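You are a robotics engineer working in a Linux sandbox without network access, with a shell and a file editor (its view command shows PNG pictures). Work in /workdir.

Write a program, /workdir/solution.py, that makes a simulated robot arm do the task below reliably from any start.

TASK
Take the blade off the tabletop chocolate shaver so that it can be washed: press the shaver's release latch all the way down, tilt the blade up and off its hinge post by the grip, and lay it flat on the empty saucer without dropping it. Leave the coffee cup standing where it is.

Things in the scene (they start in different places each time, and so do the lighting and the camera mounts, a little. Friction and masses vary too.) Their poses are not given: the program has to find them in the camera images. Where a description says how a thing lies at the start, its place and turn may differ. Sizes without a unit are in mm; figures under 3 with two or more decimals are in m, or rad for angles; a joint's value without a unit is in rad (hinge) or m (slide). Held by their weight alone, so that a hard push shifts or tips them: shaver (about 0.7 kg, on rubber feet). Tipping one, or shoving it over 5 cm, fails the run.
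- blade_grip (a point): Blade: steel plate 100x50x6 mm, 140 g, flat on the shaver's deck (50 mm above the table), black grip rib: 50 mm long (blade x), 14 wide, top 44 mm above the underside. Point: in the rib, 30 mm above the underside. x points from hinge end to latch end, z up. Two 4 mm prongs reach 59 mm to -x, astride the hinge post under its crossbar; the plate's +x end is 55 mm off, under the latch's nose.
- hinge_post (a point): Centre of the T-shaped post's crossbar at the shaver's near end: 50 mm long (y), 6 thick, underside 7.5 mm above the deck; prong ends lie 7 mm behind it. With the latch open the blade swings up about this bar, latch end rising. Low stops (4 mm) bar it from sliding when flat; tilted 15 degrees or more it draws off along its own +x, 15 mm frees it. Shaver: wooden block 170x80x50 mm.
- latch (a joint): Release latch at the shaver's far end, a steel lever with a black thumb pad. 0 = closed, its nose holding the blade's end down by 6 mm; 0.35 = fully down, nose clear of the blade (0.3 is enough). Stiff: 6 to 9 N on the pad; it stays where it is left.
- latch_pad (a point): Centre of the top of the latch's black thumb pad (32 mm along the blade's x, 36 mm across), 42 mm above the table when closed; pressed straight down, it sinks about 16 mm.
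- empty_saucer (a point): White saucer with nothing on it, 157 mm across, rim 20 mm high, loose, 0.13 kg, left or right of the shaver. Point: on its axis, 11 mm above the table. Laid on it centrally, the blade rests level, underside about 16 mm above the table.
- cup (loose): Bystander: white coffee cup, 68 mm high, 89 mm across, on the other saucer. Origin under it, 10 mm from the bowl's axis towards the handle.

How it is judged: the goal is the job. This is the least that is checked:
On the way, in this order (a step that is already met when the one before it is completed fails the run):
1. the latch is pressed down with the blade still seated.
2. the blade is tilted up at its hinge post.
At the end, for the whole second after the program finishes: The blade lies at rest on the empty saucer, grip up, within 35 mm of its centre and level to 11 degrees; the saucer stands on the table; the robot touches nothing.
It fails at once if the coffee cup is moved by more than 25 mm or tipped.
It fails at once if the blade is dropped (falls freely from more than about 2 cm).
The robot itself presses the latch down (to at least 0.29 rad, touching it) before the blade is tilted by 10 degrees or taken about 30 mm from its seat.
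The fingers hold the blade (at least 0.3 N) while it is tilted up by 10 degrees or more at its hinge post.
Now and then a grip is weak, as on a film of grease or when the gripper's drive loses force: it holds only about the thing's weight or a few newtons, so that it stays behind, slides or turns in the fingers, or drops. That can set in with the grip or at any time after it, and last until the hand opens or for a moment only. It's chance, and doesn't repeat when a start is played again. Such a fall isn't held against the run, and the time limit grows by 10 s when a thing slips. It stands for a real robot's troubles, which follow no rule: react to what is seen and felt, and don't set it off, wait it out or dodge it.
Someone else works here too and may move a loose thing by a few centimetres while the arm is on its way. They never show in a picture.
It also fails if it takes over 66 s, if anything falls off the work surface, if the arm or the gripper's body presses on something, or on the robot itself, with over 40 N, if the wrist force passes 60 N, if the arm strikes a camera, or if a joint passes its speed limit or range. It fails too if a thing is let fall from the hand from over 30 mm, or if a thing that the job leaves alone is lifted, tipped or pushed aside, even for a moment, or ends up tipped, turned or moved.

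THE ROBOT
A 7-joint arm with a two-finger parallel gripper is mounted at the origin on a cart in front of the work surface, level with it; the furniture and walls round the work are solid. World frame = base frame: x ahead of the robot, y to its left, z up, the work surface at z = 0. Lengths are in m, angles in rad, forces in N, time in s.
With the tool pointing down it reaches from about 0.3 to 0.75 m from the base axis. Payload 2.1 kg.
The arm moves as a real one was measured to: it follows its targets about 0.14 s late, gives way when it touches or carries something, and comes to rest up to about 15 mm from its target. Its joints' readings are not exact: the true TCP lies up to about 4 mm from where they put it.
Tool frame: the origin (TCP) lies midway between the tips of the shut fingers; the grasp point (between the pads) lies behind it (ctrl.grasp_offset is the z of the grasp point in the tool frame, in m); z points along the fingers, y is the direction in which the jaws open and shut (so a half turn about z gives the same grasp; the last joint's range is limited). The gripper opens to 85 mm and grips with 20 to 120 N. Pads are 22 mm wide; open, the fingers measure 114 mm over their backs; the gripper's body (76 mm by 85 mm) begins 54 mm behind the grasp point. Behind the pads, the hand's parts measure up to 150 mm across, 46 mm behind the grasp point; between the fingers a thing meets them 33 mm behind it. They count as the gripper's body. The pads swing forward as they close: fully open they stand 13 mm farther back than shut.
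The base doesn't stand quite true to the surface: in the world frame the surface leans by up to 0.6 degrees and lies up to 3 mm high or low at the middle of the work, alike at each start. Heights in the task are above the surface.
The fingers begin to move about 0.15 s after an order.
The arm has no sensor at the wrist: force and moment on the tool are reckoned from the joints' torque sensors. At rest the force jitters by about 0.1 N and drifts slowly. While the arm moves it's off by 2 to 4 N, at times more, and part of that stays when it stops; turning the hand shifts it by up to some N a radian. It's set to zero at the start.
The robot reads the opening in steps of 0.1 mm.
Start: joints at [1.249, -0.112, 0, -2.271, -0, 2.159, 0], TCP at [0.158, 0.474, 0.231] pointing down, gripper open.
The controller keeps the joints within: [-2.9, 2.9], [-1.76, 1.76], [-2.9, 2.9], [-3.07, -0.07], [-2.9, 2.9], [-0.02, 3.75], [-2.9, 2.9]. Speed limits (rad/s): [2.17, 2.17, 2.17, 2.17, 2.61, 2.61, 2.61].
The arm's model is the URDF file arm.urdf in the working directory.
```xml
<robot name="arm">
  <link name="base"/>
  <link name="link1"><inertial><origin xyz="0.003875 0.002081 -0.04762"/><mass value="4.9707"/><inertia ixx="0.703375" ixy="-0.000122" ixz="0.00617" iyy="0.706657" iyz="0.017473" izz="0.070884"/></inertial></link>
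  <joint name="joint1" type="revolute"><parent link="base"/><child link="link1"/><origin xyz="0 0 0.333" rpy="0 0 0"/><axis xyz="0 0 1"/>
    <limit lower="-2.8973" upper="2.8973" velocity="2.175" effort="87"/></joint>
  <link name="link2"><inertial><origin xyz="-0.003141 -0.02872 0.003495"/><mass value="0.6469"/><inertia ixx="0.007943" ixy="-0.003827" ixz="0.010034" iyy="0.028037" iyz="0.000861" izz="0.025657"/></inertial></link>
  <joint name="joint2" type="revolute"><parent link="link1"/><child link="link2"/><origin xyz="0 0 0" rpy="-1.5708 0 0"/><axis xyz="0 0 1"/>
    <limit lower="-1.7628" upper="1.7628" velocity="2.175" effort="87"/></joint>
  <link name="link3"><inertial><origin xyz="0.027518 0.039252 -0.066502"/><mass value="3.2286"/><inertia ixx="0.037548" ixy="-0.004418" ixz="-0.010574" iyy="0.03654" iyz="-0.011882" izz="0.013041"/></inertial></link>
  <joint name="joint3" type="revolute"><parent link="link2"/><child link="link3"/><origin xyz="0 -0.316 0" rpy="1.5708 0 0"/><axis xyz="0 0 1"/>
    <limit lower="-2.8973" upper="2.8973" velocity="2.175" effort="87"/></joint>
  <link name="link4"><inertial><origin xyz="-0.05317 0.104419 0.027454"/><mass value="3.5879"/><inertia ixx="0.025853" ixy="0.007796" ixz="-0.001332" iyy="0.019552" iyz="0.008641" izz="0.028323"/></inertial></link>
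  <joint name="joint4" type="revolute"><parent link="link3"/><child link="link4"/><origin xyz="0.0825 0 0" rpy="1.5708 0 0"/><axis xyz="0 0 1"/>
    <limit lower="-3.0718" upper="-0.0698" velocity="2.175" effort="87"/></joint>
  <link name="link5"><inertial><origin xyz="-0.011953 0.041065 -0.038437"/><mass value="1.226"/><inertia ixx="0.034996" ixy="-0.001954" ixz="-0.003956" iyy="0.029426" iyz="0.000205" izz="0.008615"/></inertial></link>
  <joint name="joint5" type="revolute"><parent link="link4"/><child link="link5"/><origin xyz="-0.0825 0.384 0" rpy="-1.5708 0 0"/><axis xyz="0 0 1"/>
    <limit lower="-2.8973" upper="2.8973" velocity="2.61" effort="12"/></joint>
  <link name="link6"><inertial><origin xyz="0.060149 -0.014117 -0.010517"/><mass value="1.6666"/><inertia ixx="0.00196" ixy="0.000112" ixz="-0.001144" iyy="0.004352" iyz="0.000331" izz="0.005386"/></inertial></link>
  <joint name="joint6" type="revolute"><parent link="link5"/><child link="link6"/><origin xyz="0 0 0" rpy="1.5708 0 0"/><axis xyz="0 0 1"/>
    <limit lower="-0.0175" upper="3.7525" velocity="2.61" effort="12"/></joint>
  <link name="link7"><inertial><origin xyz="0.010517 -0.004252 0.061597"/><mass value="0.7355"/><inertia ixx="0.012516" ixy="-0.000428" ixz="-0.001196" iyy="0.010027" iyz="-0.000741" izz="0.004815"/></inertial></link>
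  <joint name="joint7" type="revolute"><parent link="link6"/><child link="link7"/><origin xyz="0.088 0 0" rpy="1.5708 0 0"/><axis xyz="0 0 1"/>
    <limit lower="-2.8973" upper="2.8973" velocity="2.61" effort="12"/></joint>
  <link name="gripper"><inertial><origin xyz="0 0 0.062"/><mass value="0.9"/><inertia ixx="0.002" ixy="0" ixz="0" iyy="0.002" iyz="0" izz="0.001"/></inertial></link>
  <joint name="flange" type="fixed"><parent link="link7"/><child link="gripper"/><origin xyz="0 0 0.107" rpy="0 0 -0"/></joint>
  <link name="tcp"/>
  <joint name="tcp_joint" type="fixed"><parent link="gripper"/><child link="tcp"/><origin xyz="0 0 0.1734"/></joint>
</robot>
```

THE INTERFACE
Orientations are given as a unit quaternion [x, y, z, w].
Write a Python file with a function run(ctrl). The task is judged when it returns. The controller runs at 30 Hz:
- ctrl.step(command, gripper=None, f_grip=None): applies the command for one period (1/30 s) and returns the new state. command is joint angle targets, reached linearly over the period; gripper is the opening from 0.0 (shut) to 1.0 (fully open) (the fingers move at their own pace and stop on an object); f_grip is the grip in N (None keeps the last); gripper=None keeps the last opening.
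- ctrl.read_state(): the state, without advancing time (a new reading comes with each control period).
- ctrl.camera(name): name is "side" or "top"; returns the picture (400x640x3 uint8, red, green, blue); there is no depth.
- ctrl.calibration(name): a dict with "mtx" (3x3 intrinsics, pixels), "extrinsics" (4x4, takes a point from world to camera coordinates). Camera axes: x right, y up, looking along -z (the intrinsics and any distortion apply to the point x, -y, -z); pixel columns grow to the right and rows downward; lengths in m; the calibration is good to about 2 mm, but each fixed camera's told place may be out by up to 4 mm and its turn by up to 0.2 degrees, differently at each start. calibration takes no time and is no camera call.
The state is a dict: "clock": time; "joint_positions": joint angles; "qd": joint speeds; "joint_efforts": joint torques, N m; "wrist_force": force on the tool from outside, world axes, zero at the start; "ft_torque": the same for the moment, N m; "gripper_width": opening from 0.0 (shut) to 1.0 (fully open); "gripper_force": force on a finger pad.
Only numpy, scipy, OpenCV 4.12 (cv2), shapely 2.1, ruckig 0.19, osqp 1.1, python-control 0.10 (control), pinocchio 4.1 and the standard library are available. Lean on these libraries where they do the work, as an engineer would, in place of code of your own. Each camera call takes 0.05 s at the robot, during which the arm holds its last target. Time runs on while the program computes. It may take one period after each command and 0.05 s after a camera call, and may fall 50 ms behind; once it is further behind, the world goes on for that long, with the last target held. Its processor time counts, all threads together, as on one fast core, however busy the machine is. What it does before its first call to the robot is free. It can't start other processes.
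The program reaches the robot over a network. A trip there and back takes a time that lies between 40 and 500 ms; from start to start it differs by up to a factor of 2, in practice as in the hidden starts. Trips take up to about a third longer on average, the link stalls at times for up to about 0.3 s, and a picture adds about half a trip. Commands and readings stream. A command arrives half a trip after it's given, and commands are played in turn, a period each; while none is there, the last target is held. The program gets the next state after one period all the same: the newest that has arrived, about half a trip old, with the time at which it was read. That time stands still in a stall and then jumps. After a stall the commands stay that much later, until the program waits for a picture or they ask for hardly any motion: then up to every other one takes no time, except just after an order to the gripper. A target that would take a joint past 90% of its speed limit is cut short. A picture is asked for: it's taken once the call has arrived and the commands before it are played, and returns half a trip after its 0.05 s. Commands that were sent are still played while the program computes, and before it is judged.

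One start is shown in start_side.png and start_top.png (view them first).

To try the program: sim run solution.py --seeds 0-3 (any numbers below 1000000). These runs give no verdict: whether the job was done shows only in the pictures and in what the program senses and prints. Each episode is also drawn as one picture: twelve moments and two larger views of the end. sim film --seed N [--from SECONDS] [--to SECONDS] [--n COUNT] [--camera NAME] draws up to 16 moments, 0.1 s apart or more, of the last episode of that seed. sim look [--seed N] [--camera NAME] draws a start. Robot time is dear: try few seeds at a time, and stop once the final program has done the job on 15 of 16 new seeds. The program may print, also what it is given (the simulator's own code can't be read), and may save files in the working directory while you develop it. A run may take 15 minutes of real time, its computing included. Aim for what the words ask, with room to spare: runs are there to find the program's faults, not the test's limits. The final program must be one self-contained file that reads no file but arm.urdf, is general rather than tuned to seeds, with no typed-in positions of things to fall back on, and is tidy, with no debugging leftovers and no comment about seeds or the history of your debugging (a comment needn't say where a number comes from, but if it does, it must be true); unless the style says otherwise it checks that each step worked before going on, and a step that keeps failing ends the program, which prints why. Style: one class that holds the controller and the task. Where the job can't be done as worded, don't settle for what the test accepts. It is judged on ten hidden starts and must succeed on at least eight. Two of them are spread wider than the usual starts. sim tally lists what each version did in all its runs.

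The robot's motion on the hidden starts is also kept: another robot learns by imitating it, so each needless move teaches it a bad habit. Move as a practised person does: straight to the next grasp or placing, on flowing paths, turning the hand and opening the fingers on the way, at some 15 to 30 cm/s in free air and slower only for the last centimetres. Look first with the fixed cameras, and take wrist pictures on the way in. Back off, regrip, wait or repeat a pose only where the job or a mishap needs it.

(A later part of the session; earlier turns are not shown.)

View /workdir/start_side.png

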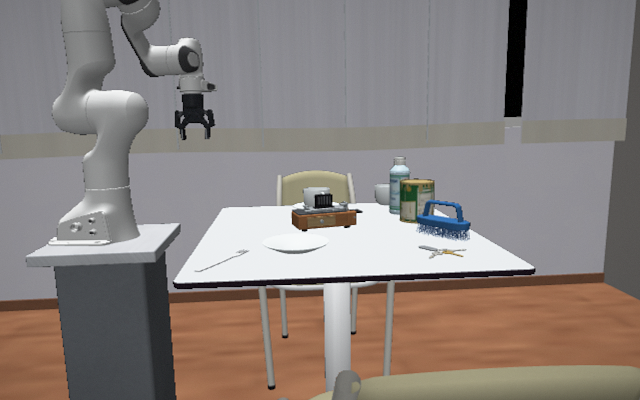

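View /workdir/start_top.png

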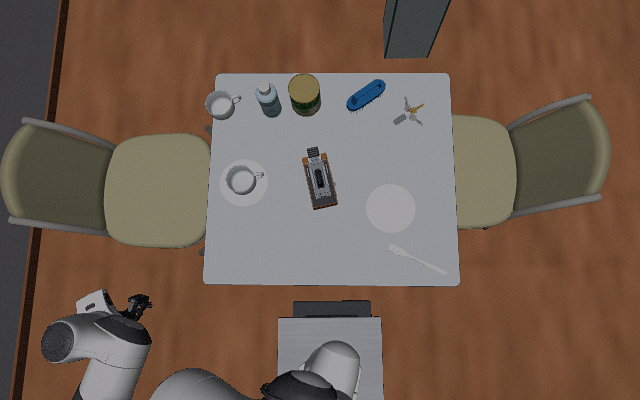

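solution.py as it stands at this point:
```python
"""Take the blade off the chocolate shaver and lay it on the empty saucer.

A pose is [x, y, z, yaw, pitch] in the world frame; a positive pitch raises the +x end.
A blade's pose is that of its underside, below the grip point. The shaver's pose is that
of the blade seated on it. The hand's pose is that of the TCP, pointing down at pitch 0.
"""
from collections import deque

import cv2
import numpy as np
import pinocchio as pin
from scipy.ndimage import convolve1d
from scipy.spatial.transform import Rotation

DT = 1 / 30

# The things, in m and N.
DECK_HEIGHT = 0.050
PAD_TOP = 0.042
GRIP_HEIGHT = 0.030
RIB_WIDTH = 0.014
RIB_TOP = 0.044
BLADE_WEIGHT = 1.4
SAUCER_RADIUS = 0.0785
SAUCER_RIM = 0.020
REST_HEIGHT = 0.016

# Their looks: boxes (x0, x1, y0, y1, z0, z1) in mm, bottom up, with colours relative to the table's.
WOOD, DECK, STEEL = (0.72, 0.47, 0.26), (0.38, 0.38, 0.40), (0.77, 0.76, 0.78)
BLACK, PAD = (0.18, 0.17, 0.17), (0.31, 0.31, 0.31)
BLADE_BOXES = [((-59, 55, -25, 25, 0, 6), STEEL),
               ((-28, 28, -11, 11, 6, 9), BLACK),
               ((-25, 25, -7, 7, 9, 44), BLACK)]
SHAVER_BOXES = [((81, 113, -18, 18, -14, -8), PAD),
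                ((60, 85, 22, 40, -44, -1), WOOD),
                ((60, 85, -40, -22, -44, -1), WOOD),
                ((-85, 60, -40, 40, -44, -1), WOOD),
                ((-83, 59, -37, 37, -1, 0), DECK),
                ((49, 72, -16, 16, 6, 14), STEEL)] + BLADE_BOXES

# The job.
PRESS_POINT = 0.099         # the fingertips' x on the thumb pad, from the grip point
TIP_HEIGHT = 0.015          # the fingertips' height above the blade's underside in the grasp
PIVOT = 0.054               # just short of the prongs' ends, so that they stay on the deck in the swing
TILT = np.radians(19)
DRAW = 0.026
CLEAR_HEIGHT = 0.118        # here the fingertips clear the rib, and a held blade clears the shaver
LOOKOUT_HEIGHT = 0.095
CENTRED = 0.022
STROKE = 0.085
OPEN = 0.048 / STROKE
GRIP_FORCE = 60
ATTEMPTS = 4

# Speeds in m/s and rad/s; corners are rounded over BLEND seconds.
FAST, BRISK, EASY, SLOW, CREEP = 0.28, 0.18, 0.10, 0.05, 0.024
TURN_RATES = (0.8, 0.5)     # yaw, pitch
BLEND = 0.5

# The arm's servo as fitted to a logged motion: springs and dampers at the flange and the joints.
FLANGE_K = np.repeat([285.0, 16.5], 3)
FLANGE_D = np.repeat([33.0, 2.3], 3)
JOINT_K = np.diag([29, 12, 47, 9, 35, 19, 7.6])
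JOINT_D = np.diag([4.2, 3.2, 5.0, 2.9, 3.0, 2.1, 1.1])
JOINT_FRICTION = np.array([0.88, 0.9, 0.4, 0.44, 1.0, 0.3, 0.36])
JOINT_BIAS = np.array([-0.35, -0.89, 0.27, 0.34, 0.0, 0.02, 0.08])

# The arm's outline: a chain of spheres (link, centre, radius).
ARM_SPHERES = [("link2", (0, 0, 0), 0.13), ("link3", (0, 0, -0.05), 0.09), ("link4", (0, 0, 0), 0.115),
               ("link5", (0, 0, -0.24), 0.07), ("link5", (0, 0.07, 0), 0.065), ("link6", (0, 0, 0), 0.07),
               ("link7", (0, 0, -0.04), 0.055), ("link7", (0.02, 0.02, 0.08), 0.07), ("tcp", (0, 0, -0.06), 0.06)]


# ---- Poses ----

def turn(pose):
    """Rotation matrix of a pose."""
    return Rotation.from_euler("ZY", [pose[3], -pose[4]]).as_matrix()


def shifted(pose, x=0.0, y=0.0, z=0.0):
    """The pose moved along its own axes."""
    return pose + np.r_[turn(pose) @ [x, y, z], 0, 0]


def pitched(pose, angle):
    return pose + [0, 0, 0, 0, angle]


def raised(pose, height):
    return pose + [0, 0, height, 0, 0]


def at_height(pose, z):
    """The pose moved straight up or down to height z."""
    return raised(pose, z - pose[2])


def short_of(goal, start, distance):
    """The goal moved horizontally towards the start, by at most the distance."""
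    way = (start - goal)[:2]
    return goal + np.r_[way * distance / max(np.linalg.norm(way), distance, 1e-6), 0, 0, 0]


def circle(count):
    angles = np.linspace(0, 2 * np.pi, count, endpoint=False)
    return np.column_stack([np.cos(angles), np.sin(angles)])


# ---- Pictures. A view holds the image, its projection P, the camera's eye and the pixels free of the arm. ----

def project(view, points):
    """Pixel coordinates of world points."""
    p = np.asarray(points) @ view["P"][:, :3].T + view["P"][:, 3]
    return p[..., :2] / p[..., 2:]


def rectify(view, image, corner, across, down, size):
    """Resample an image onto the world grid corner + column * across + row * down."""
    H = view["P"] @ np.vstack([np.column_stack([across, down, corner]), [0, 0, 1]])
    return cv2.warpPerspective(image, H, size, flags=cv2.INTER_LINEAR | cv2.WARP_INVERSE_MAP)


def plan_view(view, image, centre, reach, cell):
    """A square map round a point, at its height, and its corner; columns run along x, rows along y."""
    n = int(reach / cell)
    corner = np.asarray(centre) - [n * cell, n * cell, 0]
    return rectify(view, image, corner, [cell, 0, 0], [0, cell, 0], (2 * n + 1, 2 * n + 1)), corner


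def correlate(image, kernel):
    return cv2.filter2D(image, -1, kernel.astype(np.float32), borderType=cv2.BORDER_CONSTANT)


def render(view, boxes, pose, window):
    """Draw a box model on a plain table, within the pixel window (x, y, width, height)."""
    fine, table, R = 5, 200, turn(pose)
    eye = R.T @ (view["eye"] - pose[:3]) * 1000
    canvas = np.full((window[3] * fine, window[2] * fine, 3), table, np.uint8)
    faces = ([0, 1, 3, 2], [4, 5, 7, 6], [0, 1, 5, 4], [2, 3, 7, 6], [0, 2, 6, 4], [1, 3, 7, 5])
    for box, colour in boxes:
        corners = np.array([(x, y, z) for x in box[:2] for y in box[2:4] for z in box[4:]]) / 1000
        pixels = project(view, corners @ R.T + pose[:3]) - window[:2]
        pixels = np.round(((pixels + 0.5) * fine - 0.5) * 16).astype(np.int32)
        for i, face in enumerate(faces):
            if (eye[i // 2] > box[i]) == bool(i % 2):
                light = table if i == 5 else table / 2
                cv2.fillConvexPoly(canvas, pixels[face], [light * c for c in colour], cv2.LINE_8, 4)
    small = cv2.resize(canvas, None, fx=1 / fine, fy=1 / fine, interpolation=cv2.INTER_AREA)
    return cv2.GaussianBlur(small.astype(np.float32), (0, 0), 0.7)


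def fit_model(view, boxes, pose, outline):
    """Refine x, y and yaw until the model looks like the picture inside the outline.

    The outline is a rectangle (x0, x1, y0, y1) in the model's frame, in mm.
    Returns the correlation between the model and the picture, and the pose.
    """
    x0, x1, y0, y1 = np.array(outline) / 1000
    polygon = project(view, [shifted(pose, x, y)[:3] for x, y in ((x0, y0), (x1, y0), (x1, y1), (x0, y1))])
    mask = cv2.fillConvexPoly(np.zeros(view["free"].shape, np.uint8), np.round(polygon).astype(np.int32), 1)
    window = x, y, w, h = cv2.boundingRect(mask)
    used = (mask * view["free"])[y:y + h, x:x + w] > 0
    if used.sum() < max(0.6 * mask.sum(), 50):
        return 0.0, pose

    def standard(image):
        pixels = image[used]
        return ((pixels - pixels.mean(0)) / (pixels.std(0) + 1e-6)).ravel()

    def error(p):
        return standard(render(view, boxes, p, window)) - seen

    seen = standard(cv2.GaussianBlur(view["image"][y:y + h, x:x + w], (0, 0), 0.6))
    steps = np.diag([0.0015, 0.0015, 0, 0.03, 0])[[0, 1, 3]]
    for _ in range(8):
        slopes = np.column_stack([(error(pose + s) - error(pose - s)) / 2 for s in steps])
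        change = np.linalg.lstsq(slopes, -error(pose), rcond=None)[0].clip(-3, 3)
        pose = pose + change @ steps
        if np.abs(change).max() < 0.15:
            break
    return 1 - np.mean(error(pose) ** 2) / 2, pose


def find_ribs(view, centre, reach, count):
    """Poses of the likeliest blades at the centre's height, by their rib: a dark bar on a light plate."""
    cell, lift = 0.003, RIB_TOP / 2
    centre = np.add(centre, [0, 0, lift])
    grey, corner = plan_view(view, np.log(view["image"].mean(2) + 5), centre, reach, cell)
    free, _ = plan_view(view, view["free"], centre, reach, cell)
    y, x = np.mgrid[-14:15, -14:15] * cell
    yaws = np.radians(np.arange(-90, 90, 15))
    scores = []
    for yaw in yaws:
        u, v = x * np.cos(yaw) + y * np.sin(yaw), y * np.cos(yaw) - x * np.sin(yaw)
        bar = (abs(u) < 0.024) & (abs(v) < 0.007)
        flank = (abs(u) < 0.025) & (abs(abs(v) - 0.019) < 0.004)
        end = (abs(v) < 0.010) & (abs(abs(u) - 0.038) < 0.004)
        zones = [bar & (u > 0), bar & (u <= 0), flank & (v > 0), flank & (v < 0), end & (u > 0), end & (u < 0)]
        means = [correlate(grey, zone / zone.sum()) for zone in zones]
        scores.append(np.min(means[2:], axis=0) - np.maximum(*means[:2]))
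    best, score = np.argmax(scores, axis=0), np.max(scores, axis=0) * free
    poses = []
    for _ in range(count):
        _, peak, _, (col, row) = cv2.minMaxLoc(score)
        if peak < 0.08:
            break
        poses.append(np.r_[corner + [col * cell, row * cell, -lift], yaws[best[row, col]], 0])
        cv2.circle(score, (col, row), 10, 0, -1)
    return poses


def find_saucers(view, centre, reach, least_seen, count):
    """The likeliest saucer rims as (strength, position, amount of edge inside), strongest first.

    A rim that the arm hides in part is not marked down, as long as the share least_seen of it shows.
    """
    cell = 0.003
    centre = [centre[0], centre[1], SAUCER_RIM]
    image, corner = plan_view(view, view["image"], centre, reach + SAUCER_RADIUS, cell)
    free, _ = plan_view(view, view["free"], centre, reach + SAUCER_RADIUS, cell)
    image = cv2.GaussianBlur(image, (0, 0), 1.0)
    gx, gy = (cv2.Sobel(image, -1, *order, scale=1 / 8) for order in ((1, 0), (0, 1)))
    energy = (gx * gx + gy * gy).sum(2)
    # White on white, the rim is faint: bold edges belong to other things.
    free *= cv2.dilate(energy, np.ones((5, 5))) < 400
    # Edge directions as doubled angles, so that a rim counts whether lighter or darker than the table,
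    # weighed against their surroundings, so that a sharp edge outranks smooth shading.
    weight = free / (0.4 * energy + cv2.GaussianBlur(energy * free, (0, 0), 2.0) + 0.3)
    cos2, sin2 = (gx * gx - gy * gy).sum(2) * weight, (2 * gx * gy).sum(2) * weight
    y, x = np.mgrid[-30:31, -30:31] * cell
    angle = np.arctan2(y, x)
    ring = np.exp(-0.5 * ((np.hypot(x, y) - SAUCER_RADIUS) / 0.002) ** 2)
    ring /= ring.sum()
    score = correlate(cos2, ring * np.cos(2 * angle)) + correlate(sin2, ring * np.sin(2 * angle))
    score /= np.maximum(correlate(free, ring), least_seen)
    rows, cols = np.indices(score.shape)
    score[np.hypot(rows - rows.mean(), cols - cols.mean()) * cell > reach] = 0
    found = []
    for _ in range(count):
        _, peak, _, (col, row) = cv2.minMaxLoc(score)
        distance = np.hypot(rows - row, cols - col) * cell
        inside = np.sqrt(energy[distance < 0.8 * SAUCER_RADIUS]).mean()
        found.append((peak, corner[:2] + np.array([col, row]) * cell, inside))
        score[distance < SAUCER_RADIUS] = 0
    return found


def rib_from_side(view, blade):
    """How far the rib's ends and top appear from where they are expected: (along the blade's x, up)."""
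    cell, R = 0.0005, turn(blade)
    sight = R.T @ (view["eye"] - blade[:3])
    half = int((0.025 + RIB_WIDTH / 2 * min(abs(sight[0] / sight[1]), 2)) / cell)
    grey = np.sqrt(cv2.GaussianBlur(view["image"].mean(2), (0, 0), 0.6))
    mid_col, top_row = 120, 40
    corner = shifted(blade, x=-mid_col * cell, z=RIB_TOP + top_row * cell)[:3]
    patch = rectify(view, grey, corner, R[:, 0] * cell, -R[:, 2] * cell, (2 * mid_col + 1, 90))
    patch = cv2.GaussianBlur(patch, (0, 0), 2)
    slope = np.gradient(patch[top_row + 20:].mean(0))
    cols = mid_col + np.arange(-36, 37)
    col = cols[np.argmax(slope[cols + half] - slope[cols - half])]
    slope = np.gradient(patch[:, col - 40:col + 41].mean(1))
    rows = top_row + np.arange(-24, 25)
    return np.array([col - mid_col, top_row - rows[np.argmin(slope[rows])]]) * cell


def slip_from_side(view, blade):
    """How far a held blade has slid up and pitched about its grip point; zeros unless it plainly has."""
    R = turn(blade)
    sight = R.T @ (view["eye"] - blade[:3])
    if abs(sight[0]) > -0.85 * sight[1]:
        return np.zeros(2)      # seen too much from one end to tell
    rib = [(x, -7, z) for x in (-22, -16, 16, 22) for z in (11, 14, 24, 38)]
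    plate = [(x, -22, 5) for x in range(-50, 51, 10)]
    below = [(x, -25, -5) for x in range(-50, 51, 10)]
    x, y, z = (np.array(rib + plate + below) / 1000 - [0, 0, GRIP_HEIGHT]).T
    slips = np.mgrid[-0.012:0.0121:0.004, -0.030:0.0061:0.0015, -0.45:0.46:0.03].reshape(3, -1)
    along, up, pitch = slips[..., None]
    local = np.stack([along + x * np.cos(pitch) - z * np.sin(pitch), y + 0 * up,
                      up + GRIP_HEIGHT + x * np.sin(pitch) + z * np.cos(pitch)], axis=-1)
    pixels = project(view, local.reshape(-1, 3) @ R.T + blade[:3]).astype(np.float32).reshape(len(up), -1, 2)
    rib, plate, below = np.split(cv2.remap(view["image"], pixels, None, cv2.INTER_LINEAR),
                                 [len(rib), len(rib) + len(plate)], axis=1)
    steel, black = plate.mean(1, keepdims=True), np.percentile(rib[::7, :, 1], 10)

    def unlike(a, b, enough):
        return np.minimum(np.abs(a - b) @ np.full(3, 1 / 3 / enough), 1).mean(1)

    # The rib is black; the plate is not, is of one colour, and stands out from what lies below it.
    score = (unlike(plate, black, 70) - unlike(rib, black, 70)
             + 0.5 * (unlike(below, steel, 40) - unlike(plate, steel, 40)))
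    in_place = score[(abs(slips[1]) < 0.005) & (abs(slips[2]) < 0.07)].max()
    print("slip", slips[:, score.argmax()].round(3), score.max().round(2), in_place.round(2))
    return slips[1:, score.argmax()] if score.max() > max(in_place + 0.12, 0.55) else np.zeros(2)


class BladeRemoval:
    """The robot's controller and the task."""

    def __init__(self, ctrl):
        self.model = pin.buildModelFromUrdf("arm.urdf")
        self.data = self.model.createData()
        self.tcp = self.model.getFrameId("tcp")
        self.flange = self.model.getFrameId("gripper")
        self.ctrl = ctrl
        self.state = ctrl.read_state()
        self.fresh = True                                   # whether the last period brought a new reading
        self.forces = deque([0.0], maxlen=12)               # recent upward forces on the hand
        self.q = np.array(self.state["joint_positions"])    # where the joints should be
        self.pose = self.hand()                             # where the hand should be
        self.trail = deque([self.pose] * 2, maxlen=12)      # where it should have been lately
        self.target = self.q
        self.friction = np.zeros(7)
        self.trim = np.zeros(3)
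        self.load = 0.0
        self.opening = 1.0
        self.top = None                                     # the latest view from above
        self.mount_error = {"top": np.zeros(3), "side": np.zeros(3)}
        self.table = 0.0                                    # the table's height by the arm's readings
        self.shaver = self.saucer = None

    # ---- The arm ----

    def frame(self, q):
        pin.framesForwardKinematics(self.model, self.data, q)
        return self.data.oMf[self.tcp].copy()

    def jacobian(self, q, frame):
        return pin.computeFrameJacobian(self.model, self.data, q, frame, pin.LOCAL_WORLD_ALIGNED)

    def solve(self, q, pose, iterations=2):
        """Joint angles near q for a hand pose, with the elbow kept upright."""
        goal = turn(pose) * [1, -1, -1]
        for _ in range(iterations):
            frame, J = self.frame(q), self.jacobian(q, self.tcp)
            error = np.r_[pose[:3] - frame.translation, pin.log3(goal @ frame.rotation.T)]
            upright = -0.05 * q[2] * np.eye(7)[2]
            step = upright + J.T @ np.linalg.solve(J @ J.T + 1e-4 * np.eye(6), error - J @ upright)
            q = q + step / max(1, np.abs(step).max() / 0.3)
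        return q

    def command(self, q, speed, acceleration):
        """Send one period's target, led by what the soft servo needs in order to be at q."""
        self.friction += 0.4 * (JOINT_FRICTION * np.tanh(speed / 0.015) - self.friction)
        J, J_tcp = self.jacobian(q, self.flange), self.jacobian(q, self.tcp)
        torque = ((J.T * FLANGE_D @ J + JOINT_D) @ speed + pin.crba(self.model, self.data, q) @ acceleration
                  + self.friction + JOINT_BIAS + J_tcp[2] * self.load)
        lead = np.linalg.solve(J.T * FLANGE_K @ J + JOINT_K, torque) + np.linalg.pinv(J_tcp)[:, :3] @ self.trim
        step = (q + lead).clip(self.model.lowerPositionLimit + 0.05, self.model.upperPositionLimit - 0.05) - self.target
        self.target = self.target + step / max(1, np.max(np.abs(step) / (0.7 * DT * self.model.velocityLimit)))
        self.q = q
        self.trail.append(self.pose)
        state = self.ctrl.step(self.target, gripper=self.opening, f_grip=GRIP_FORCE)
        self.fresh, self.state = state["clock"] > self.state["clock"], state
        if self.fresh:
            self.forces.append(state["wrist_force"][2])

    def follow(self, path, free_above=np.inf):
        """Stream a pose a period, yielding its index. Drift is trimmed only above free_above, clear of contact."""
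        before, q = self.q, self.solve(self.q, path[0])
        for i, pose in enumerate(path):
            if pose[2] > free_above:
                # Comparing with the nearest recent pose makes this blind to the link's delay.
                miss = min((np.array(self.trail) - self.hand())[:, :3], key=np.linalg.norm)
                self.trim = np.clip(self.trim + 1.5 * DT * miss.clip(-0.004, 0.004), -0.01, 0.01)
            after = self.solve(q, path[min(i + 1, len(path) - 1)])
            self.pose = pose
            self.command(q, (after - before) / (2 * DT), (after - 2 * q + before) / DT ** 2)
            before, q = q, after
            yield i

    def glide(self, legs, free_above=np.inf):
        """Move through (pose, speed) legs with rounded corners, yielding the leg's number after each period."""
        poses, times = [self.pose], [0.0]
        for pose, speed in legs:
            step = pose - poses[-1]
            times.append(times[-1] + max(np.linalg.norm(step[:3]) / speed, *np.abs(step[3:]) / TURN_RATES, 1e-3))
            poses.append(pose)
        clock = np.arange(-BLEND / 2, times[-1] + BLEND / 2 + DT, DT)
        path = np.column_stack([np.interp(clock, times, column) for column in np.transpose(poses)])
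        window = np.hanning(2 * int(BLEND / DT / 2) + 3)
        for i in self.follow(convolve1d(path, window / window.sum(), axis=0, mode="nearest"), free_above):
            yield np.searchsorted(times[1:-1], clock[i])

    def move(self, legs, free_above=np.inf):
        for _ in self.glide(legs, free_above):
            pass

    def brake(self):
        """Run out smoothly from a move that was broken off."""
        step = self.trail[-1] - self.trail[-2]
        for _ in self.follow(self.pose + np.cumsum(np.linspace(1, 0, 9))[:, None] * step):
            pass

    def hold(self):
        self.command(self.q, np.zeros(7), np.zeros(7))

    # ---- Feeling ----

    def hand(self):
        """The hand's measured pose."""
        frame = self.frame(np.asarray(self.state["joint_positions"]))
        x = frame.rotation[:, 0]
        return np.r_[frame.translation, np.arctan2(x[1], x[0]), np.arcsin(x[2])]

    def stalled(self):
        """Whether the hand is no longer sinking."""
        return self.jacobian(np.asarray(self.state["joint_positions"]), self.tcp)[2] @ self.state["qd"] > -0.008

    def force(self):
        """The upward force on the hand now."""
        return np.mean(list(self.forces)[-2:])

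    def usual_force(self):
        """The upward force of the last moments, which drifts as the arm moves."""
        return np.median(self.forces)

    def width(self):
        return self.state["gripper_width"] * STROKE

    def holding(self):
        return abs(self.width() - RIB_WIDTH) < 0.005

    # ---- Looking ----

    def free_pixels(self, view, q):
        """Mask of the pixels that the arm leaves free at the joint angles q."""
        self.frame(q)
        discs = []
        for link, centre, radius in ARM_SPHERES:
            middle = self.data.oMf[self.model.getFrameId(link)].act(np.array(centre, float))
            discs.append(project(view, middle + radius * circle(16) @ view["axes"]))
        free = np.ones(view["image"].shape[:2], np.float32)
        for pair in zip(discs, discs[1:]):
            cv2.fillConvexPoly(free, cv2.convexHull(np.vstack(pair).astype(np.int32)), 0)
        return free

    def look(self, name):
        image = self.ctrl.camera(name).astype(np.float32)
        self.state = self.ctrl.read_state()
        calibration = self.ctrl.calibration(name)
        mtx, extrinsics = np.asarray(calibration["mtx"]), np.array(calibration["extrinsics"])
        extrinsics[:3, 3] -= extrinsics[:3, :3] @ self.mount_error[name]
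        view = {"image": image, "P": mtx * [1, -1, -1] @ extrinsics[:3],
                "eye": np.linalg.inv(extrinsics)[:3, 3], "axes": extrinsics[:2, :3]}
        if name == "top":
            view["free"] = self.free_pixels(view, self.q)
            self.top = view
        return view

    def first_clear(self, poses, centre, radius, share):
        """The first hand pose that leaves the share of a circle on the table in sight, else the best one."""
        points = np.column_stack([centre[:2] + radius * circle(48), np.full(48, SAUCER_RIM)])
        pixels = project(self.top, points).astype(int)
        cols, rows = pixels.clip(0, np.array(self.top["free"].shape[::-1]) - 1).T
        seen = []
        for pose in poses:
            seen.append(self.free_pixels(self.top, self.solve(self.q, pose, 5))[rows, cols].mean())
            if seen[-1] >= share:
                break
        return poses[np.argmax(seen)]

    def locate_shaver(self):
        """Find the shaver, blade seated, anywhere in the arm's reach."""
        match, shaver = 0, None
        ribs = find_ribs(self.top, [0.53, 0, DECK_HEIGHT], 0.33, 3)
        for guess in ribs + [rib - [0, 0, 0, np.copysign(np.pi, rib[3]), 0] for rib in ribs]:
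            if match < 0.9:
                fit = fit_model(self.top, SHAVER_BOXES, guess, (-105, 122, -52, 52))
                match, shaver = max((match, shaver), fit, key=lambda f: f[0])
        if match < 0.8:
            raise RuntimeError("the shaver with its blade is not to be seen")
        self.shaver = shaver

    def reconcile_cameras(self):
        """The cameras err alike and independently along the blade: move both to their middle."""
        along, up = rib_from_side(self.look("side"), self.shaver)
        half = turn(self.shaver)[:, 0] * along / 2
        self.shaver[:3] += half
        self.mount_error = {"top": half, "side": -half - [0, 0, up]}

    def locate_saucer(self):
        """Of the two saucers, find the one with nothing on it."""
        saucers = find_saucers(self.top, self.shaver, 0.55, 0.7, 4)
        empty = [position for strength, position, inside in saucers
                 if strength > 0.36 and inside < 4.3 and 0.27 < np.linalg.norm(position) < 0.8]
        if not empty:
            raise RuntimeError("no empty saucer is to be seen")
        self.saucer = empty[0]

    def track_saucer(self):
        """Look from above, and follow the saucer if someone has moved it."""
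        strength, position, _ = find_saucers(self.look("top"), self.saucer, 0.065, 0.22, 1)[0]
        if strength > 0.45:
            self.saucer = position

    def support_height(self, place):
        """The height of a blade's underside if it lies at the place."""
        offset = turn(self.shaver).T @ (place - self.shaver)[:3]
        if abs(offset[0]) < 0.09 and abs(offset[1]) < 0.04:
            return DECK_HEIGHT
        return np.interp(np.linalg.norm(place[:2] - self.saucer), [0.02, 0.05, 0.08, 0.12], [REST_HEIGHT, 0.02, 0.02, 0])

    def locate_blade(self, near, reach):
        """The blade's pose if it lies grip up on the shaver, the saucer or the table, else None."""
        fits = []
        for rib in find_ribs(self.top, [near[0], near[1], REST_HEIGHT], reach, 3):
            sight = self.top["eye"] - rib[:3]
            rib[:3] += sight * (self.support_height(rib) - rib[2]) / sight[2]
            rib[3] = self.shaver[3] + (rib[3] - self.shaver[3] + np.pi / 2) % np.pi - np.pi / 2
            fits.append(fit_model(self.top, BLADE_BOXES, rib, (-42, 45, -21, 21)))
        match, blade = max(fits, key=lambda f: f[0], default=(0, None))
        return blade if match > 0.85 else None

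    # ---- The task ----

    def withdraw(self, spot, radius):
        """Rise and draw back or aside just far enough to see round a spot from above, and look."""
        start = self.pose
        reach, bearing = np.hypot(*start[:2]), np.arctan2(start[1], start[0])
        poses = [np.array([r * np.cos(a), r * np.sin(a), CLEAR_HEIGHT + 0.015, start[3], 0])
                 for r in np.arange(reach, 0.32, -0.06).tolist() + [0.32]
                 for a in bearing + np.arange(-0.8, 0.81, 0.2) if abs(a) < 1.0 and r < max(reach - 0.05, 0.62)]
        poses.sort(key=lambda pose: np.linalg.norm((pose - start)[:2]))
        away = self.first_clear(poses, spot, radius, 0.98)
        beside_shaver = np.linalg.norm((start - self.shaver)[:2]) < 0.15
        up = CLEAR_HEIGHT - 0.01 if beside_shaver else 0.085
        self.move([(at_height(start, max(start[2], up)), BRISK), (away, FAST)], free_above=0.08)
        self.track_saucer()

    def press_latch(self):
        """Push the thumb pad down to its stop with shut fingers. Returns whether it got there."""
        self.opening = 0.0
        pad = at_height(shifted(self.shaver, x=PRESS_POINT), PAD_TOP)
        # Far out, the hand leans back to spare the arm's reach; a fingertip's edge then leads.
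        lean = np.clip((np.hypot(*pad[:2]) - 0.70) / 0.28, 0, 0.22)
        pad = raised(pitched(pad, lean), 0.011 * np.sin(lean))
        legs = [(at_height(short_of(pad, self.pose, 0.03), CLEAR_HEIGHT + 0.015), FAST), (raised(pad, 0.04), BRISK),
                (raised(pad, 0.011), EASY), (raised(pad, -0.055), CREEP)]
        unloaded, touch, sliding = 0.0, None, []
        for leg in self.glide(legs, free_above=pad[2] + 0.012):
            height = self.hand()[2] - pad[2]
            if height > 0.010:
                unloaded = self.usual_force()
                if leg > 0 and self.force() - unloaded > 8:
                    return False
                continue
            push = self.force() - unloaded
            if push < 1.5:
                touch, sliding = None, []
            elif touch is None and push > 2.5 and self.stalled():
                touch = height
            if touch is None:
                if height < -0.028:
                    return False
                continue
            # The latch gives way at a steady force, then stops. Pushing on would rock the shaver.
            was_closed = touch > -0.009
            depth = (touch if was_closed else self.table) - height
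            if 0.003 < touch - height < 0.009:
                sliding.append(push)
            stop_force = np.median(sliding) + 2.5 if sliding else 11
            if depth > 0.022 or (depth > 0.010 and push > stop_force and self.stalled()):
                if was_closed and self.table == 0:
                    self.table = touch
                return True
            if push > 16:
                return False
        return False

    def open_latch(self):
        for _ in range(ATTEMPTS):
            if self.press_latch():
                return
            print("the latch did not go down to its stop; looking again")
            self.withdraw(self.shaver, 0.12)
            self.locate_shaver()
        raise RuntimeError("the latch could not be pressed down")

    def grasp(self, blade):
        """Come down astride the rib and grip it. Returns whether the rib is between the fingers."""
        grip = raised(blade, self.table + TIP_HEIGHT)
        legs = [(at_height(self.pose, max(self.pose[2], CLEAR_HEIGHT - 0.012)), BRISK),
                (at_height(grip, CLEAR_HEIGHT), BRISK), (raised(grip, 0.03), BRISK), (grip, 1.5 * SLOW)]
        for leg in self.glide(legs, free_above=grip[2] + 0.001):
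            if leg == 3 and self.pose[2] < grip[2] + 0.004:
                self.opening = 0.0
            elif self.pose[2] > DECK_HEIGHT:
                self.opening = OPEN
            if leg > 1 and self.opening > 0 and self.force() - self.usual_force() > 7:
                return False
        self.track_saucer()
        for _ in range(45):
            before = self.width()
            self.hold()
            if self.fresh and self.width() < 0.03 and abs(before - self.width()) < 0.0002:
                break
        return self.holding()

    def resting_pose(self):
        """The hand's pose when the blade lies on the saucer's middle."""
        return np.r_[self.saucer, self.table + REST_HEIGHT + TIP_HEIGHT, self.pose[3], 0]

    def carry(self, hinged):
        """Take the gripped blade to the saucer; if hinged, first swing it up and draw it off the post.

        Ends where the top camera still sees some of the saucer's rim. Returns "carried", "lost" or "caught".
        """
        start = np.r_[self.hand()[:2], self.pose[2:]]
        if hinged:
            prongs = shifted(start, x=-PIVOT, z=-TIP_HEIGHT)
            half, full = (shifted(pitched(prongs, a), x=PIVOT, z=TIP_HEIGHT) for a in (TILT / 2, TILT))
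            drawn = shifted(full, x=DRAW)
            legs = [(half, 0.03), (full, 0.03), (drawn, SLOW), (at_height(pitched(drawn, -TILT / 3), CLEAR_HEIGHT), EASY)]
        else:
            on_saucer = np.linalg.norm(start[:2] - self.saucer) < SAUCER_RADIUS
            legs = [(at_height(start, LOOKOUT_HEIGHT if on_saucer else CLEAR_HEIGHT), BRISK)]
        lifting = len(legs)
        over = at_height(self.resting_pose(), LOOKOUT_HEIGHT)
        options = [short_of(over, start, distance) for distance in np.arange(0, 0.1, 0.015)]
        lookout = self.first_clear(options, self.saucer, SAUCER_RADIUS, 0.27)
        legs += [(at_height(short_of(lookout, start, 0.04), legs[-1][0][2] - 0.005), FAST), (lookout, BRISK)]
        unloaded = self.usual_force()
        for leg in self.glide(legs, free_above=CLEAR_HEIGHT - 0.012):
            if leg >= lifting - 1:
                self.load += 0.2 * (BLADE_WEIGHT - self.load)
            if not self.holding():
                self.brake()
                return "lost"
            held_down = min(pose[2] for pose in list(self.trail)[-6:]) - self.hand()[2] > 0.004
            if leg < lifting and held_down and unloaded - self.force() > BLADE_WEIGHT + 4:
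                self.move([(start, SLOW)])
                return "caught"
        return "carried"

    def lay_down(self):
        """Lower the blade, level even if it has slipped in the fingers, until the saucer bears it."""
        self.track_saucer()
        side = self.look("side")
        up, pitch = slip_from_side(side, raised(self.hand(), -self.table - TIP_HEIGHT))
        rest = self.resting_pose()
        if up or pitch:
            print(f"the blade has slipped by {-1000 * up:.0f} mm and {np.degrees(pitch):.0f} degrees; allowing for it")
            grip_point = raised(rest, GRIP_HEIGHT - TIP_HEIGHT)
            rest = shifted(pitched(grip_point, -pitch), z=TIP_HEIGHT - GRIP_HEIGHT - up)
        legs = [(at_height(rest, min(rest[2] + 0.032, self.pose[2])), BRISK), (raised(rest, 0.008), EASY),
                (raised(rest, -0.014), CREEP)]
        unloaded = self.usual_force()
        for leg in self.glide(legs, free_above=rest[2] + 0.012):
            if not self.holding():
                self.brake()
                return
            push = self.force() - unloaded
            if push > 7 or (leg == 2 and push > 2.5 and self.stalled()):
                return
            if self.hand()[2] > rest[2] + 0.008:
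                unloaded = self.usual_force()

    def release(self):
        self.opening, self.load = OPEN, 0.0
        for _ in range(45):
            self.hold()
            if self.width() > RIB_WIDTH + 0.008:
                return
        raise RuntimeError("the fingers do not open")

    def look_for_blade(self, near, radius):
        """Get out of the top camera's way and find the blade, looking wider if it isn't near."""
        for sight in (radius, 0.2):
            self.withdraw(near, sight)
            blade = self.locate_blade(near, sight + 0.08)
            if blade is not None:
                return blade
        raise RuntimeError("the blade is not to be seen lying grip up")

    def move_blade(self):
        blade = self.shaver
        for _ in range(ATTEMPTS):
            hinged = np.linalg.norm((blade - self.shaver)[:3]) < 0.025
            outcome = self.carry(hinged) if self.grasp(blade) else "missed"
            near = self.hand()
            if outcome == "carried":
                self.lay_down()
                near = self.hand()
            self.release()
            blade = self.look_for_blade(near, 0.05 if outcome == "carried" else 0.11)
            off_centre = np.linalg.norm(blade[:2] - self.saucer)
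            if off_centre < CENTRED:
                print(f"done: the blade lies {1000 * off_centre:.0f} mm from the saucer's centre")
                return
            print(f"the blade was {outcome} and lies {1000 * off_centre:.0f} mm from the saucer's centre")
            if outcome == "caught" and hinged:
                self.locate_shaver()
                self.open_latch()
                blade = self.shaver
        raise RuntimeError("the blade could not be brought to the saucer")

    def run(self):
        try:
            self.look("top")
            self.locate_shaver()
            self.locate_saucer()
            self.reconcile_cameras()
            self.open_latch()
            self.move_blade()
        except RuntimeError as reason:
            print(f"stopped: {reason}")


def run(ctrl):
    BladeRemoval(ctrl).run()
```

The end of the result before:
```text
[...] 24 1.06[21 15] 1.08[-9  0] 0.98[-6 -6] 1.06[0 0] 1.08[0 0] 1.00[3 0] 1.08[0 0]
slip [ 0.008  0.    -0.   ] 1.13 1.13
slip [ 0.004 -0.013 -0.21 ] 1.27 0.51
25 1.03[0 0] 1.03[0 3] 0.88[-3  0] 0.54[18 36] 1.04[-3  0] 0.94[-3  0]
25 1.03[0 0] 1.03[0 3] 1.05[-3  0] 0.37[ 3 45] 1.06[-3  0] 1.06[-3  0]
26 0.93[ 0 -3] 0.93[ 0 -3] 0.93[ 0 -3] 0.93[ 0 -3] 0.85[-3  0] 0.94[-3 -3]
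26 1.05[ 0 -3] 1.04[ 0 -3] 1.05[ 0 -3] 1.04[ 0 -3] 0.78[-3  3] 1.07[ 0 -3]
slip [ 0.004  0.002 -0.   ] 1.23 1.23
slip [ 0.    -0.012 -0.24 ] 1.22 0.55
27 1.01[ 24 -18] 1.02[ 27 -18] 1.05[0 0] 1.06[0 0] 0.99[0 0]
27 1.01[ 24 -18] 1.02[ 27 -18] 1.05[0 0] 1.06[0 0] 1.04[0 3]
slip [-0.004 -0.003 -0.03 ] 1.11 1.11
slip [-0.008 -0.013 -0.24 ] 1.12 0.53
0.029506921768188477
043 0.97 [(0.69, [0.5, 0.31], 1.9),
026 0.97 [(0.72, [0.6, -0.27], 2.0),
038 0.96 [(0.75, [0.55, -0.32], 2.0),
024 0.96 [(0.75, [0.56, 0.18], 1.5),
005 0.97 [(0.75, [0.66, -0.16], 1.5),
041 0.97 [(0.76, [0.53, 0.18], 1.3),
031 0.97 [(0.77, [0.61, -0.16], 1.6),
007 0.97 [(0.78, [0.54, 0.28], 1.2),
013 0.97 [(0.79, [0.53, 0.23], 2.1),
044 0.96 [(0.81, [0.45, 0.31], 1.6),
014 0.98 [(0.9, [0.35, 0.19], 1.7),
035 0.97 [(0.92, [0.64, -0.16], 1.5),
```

```bash
cd /workdir; python3 - <<'E'
s=open('solution.py').read()
def rep(a,b):
    global s
    assert s.count(a)==1,a
    s=s.replace(a,b)
rep('''    print("slip", slips[:, score.argmax()].round(3), score.max().round(2), in_place.round(2))
''','')
rep("CENTRED = 0.022\n","CENTRED = 0.025             # a blade farther than this from the saucer's centre is laid down again\n")
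rep("if strength > 0.45:","if strength > 0.5:")
rep("if was_closed and self.table == 0:","if was_closed:")
rep('''            if push > 16:
                return False
''','''            if push > 16:
                return False
            self.await_reading()
''')
rep('''    # ---- Feeling ----
''','''    def await_reading(self):
        """Stand still while the link is stalled, rather than push on blindly."""
        for _ in range(30):
            if self.fresh:
                return
            self.hold()

    # ---- Feeling ----
''')
rep('''        """Lower the blade, level even if it has slipped in the fingers, until the saucer bears it."""
        self.track_saucer()
        side = self.look("side")
''','''        """Lower the blade, level even if it has slipped, until the saucer bears it. Returns "laid down" or "lost"."""
        self.track_saucer()
        side = self.look("side")
        if not self.holding():
            return "lost"
''')
rep('''                self.brake()
                return
            push = self.force() - unloaded
            if push > 7 or (leg == 2 and push > 2.5 and self.stalled()):
                return
            if self.hand()[2] > rest[2] + 0.008:
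                unloaded = self.usual_force()
''','''                self.brake()
                return "lost"
            push = self.force() - unloaded
            if push > 7 or (leg == 2 and push > 2.5 and self.stalled()):
                break
            if self.hand()[2] > rest[2] + 0.008:
                unloaded = self.usual_force()
        return "laid down"
''')
rep('''            near = self.hand()
            if outcome == "carried":
                self.lay_down()
                near = self.hand()
            self.release()
            blade = self.look_for_blade(near, 0.05 if outcome == "carried" else 0.11)
''','''            if outcome == "carried":
                outcome = self.lay_down()
            near = self.hand()
            self.release()
            blade = self.look_for_blade(near, 0.05 if outcome == "laid down" else 0.11)
''')
rep('''    def move_blade(self):
''','''    def move_blade(self):
        """Bring the blade to the saucer, and take it again from wherever it ends up otherwise."""
''')
rep('''    def open_latch(self):
''','''    def open_latch(self):
        """Press the latch, looking afresh after a press that didn't feel right."""
''')
rep("    # ---- The task ----\n","    # ---- The task ----\n")
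rep("        self.target = self.q\n        self.friction = np.zeros(7)\n        self.trim = np.zeros(3)\n        self.load = 0.0\n",
"""        self.target = self.q                                # the last command
        self.friction = np.zeros(7)                         # the joint friction being made up for
        self.trim = np.zeros(3)                             # the position drift being made up for
        self.load = 0.0                                     # the weight being carried
""")
open('solution.py','w').write(s)
E
awk 'length>120{print FILENAME": "FNR": "length}' solution.py; python3 -m pyflakes solution.py 2>&1|head; sim run solution.py --seeds 1000-1007 | sed 's/(forces smoothed.*limit)//' | grep -v printed
```

```text
solution.py: 508: 121
solution.py: 622: 122
seed 1000: ran (16.07 s, 0.28 s of it while the program computed)
  peaks : {'wrist_N': 12.29, 'joint_speed': 0.42}; upsets: ['saucer_empty was moved 30 mm at 9.9 s']
    done: the blade lies 2 mm from the saucer's centre
seed 1001: ran (15.17 s, 0.26 s of it while the program computed)
  peaks : {'wrist_N': 11.77, 'joint_speed': 0.36}; upsets: ['saucer_empty was moved 31 mm at 2.1 s']
    done: the blade lies 7 mm from the saucer's centre
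seed 1002: ran (15.58 s, 0.24 s of it while the program computed)
  peaks : {'wrist_N': 10.9, 'joint_speed': 0.55}
    done: the blade lies 2 mm from the saucer's centre
seed 1003: ran (15.51 s, 0.27 s of it while the program computed)
  peaks : {'wrist_N': 11.95, 'joint_speed': 0.35}; upsets: ['saucer_empty was moved 34 mm at 2.0 s']
    done: the blade lies 2 mm from the saucer's centre
seed 1004: ran (15.14 s, 0.23 s of it while the program computed)
  peaks : {'wrist_N': 11.54, 'joint_speed': 0.65}; upsets: ['saucer_empty was moved 32 mm at 2.9 s']
    done: the blade lies 3 mm from the saucer's centre
seed 1005: ran (15.02 s, 0.21 s of it while the program computed)
  peaks : {'wrist_N': 11.68, 'joint_speed': 0.36}
    the blade has slipped by 6 mm and -0 degrees; allowing for it
    done: the blade lies 6 mm from the saucer's centre
seed 1006: ran (16.26 s, 0.28 s of it while the program computed)
  peaks : {'wrist_N': 11.34, 'joint_speed': 0.64}; upsets: ['saucer_empty was moved 27 mm at 9.8 s']
    done: the blade lies 2 mm from the saucer's centre
seed 1007: ran (16.21 s, 0.26 s of it while the program computed)
  peaks : {'wrist_N': 12.25, 'joint_speed': 0.49}; upsets: ['saucer_empty was moved 19 mm at 3.1 s']
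    done: the blade lies 3 mm from the saucer's centre
seed 1000 drawn, picture: /workdir/pics/film_54_1000.png
seed 1001 drawn, picture: /workdir/pics/film_54_1001.png
seed 1002 drawn, picture: /workdir/pics/film_54_1002.png
seed 1003 drawn, picture: /workdir/pics/film_54_1003.png
seed 1004 drawn, picture: /workdir/pics/film_54_1004.png
seed 1005 drawn, picture: /workdir/pics/film_54_1005.png
seed 1006 drawn, picture: /workdir/pics/film_54_1006.png
seed 1007 drawn, picture: /workdir/pics/film_54_1007.png
8 run
```

View /workdir/pics/film_54_1005.png

```bash
cd /workdir; wc -l solution.py; sed -n '508p;622p' solution.py; sed -n '/^class/,$p' solution.py | sed -n '235,430p'
```

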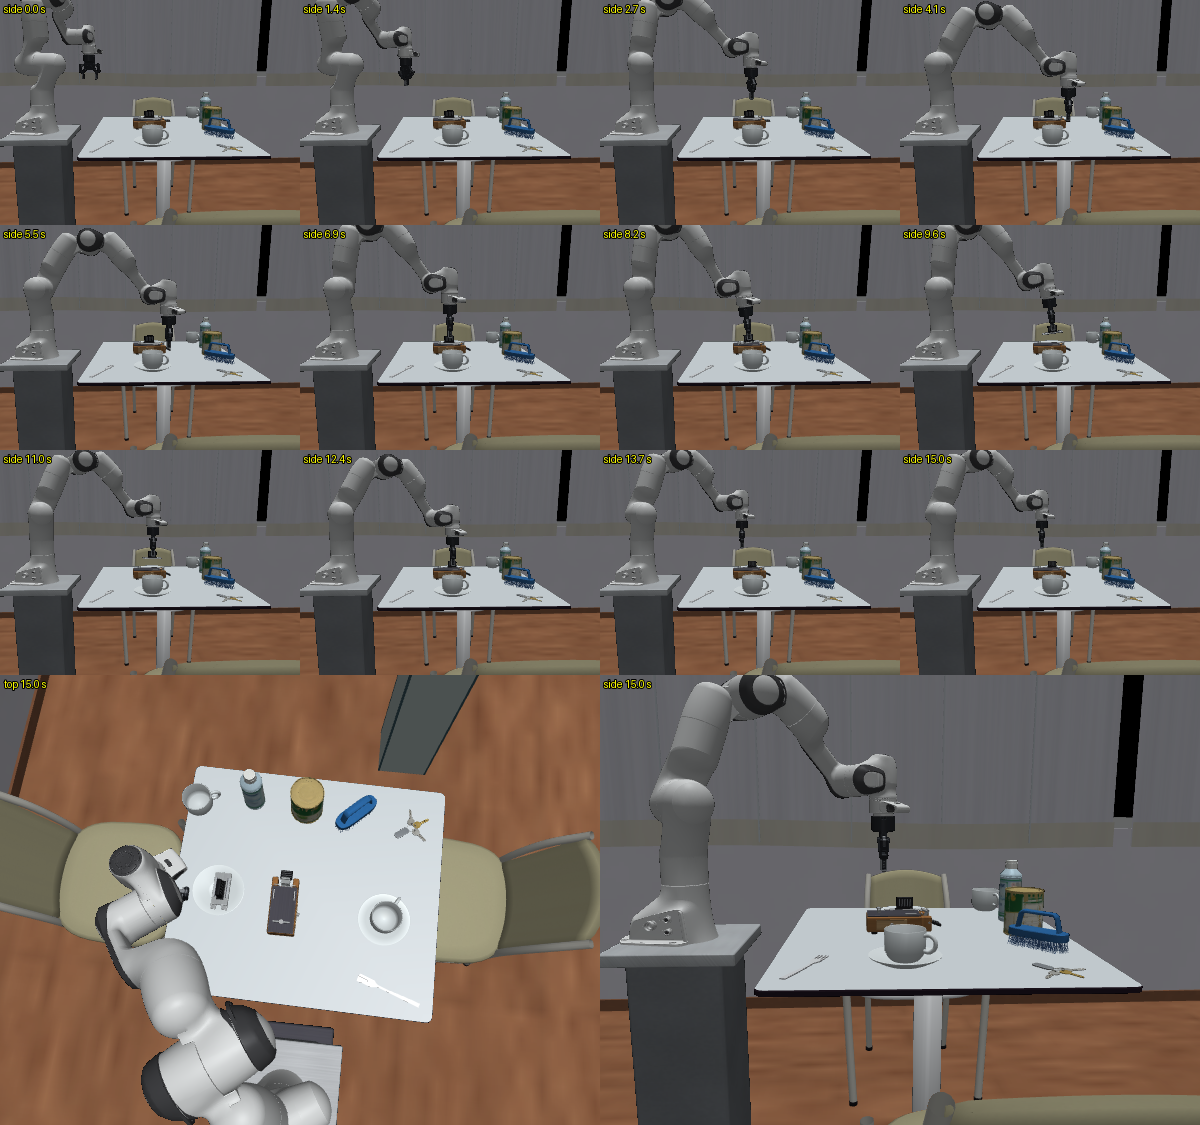

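```text
722 solution.py
        return np.interp(np.linalg.norm(place[:2] - self.saucer), [0.02, 0.05, 0.08, 0.12], [REST_HEIGHT, 0.02, 0.02, 0])
            legs = [(half, 0.03), (full, 0.03), (drawn, SLOW), (at_height(pitched(drawn, -TILT / 3), CLEAR_HEIGHT), EASY)]
        poses.sort(key=lambda pose: np.linalg.norm((pose - start)[:2]))
        away = self.first_clear(poses, spot, radius, 0.98)
        beside_shaver = np.linalg.norm((start - self.shaver)[:2]) < 0.15
        up = CLEAR_HEIGHT - 0.01 if beside_shaver else 0.085
        self.move([(at_height(start, max(start[2], up)), BRISK), (away, FAST)], free_above=0.08)
        self.track_saucer()

    def press_latch(self):
        """Push the thumb pad down to its stop with shut fingers. Returns whether it got there."""
        self.opening = 0.0
        pad = at_height(shifted(self.shaver, x=PRESS_POINT), PAD_TOP)
        # Far out, the hand leans back to spare the arm's reach; a fingertip's edge then leads.
        lean = np.clip((np.hypot(*pad[:2]) - 0.70) / 0.28, 0, 0.22)
        pad = raised(pitched(pad, lean), 0.011 * np.sin(lean))
        legs = [(at_height(short_of(pad, self.pose, 0.03), CLEAR_HEIGHT + 0.015), FAST), (raised(pad, 0.04), BRISK),
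                (raised(pad, 0.011), EASY), (raised(pad, -0.055), CREEP)]
        unloaded, touch, sliding = 0.0, None, []
        for leg in self.glide(legs, free_above=pad[2] + 0.012):
            height = self.hand()[2] - pad[2]
            if height > 0.010:
                unloaded = self.usual_force()
                if leg > 0 and self.force() - unloaded > 8:
                    return False
                continue
            push = self.force() - unloaded
            if push < 1.5:
                touch, sliding = None, []
            elif touch is None and push > 2.5 and self.stalled():
                touch = height
            if touch is None:
                if height < -0.028:
                    return False
                continue
            # The latch gives way at a steady force, then stops. Pushing on would rock the shaver.
            was_closed = touch > -0.009
            depth = (touch if was_closed else self.table) - height
            if 0.003 < touch - height < 0.009:
                sliding.append(push)
            stop_force = np.median(sliding) + 2.5 if sliding else 11
            if depth > 0.022 or (depth > 0.010 and push > stop_force and self.stalled()):
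                if was_closed:
                    self.table = touch
                return True
            if push > 16:
                return False
            self.await_reading()
        return False

    def open_latch(self):
        """Press the latch, looking afresh after a press that didn't feel right."""
        for _ in range(ATTEMPTS):
            if self.press_latch():
                return
            print("the latch did not go down to its stop; looking again")
            self.withdraw(self.shaver, 0.12)
            self.locate_shaver()
        raise RuntimeError("the latch could not be pressed down")

    def grasp(self, blade):
        """Come down astride the rib and grip it. Returns whether the rib is between the fingers."""
        grip = raised(blade, self.table + TIP_HEIGHT)
        legs = [(at_height(self.pose, max(self.pose[2], CLEAR_HEIGHT - 0.012)), BRISK),
                (at_height(grip, CLEAR_HEIGHT), BRISK), (raised(grip, 0.03), BRISK), (grip, 1.5 * SLOW)]
        for leg in self.glide(legs, free_above=grip[2] + 0.001):
            if leg == 3 and self.pose[2] < grip[2] + 0.004:
                self.opening = 0.0
            elif self.pose[2] > DECK_HEIGHT:
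                self.opening = OPEN
            if leg > 1 and self.opening > 0 and self.force() - self.usual_force() > 7:
                return False
        self.track_saucer()
        for _ in range(45):
            before = self.width()
            self.hold()
            if self.fresh and self.width() < 0.03 and abs(before - self.width()) < 0.0002:
                break
        return self.holding()

    def resting_pose(self):
        """The hand's pose when the blade lies on the saucer's middle."""
        return np.r_[self.saucer, self.table + REST_HEIGHT + TIP_HEIGHT, self.pose[3], 0]

    def carry(self, hinged):
        """Take the gripped blade to the saucer; if hinged, first swing it up and draw it off the post.

        Ends where the top camera still sees some of the saucer's rim. Returns "carried", "lost" or "caught".
        """
        start = np.r_[self.hand()[:2], self.pose[2:]]
        if hinged:
            prongs = shifted(start, x=-PIVOT, z=-TIP_HEIGHT)
            half, full = (shifted(pitched(prongs, a), x=PIVOT, z=TIP_HEIGHT) for a in (TILT / 2, TILT))
            drawn = shifted(full, x=DRAW)
            legs = [(half, 0.03), (full, 0.03), (drawn, SLOW), (at_height(pitched(drawn, -TILT / 3), CLEAR_HEIGHT), EASY)]
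        else:
            on_saucer = np.linalg.norm(start[:2] - self.saucer) < SAUCER_RADIUS
            legs = [(at_height(start, LOOKOUT_HEIGHT if on_saucer else CLEAR_HEIGHT), BRISK)]
        lifting = len(legs)
        over = at_height(self.resting_pose(), LOOKOUT_HEIGHT)
        options = [short_of(over, start, distance) for distance in np.arange(0, 0.1, 0.015)]
        lookout = self.first_clear(options, self.saucer, SAUCER_RADIUS, 0.27)
        legs += [(at_height(short_of(lookout, start, 0.04), legs[-1][0][2] - 0.005), FAST), (lookout, BRISK)]
        unloaded = self.usual_force()
        for leg in self.glide(legs, free_above=CLEAR_HEIGHT - 0.012):
            if leg >= lifting - 1:
                self.load += 0.2 * (BLADE_WEIGHT - self.load)
            if not self.holding():
                self.brake()
                return "lost"
            held_down = min(pose[2] for pose in list(self.trail)[-6:]) - self.hand()[2] > 0.004
            if leg < lifting and held_down and unloaded - self.force() > BLADE_WEIGHT + 4:
                self.move([(start, SLOW)])
                return "caught"
        return "carried"

    def lay_down(self):
        """Lower the blade, level even if it has slipped, until the saucer bears it. Returns "laid down" or "lost"."""
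        self.track_saucer()
        side = self.look("side")
        if not self.holding():
            return "lost"
        up, pitch = slip_from_side(side, raised(self.hand(), -self.table - TIP_HEIGHT))
        rest = self.resting_pose()
        if up or pitch:
            print(f"the blade has slipped by {-1000 * up:.0f} mm and {np.degrees(pitch):.0f} degrees; allowing for it")
            grip_point = raised(rest, GRIP_HEIGHT - TIP_HEIGHT)
            rest = shifted(pitched(grip_point, -pitch), z=TIP_HEIGHT - GRIP_HEIGHT - up)
        legs = [(at_height(rest, min(rest[2] + 0.032, self.pose[2])), BRISK), (raised(rest, 0.008), EASY),
                (raised(rest, -0.014), CREEP)]
        unloaded = self.usual_force()
        for leg in self.glide(legs, free_above=rest[2] + 0.012):
            if not self.holding():
                self.brake()
                return "lost"
            push = self.force() - unloaded
            if push > 7 or (leg == 2 and push > 2.5 and self.stalled()):
                break
            if self.hand()[2] > rest[2] + 0.008:
                unloaded = self.usual_force()
        return "laid down"

    def release(self):
        self.opening, self.load = OPEN, 0.0
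        for _ in range(45):
            self.hold()
            if self.width() > RIB_WIDTH + 0.008:
                return
        raise RuntimeError("the fingers do not open")

    def look_for_blade(self, near, radius):
        """Get out of the top camera's way and find the blade, looking wider if it isn't near."""
        for sight in (radius, 0.2):
            self.withdraw(near, sight)
            blade = self.locate_blade(near, sight + 0.08)
            if blade is not None:
                return blade
        raise RuntimeError("the blade is not to be seen lying grip up")

    def move_blade(self):
        """Bring the blade to the saucer, and take it again from wherever it ends up otherwise."""
        blade = self.shaver
        for _ in range(ATTEMPTS):
            hinged = np.linalg.norm((blade - self.shaver)[:3]) < 0.025
            outcome = self.carry(hinged) if self.grasp(blade) else "missed"
            if outcome == "carried":
                outcome = self.lay_down()
            near = self.hand()
            self.release()
            blade = self.look_for_blade(near, 0.05 if outcome == "laid down" else 0.11)
            off_centre = np.linalg.norm(blade[:2] - self.saucer)
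            if off_centre < CENTRED:
                print(f"done: the blade lies {1000 * off_centre:.0f} mm from the saucer's centre")
                return
            print(f"the blade was {outcome} and lies {1000 * off_centre:.0f} mm from the saucer's centre")
            if outcome == "caught" and hinged:
                self.locate_shaver()
                self.open_latch()
                blade = self.shaver
        raise RuntimeError("the blade could not be brought to the saucer")

    def run(self):
        try:
            self.look("top")
            self.locate_shaver()
            self.locate_saucer()
            self.reconcile_cameras()
            self.open_latch()
            self.move_blade()
        except RuntimeError as reason:
            print(f"stopped: {reason}")


def run(ctrl):
    BladeRemoval(ctrl).run()
```

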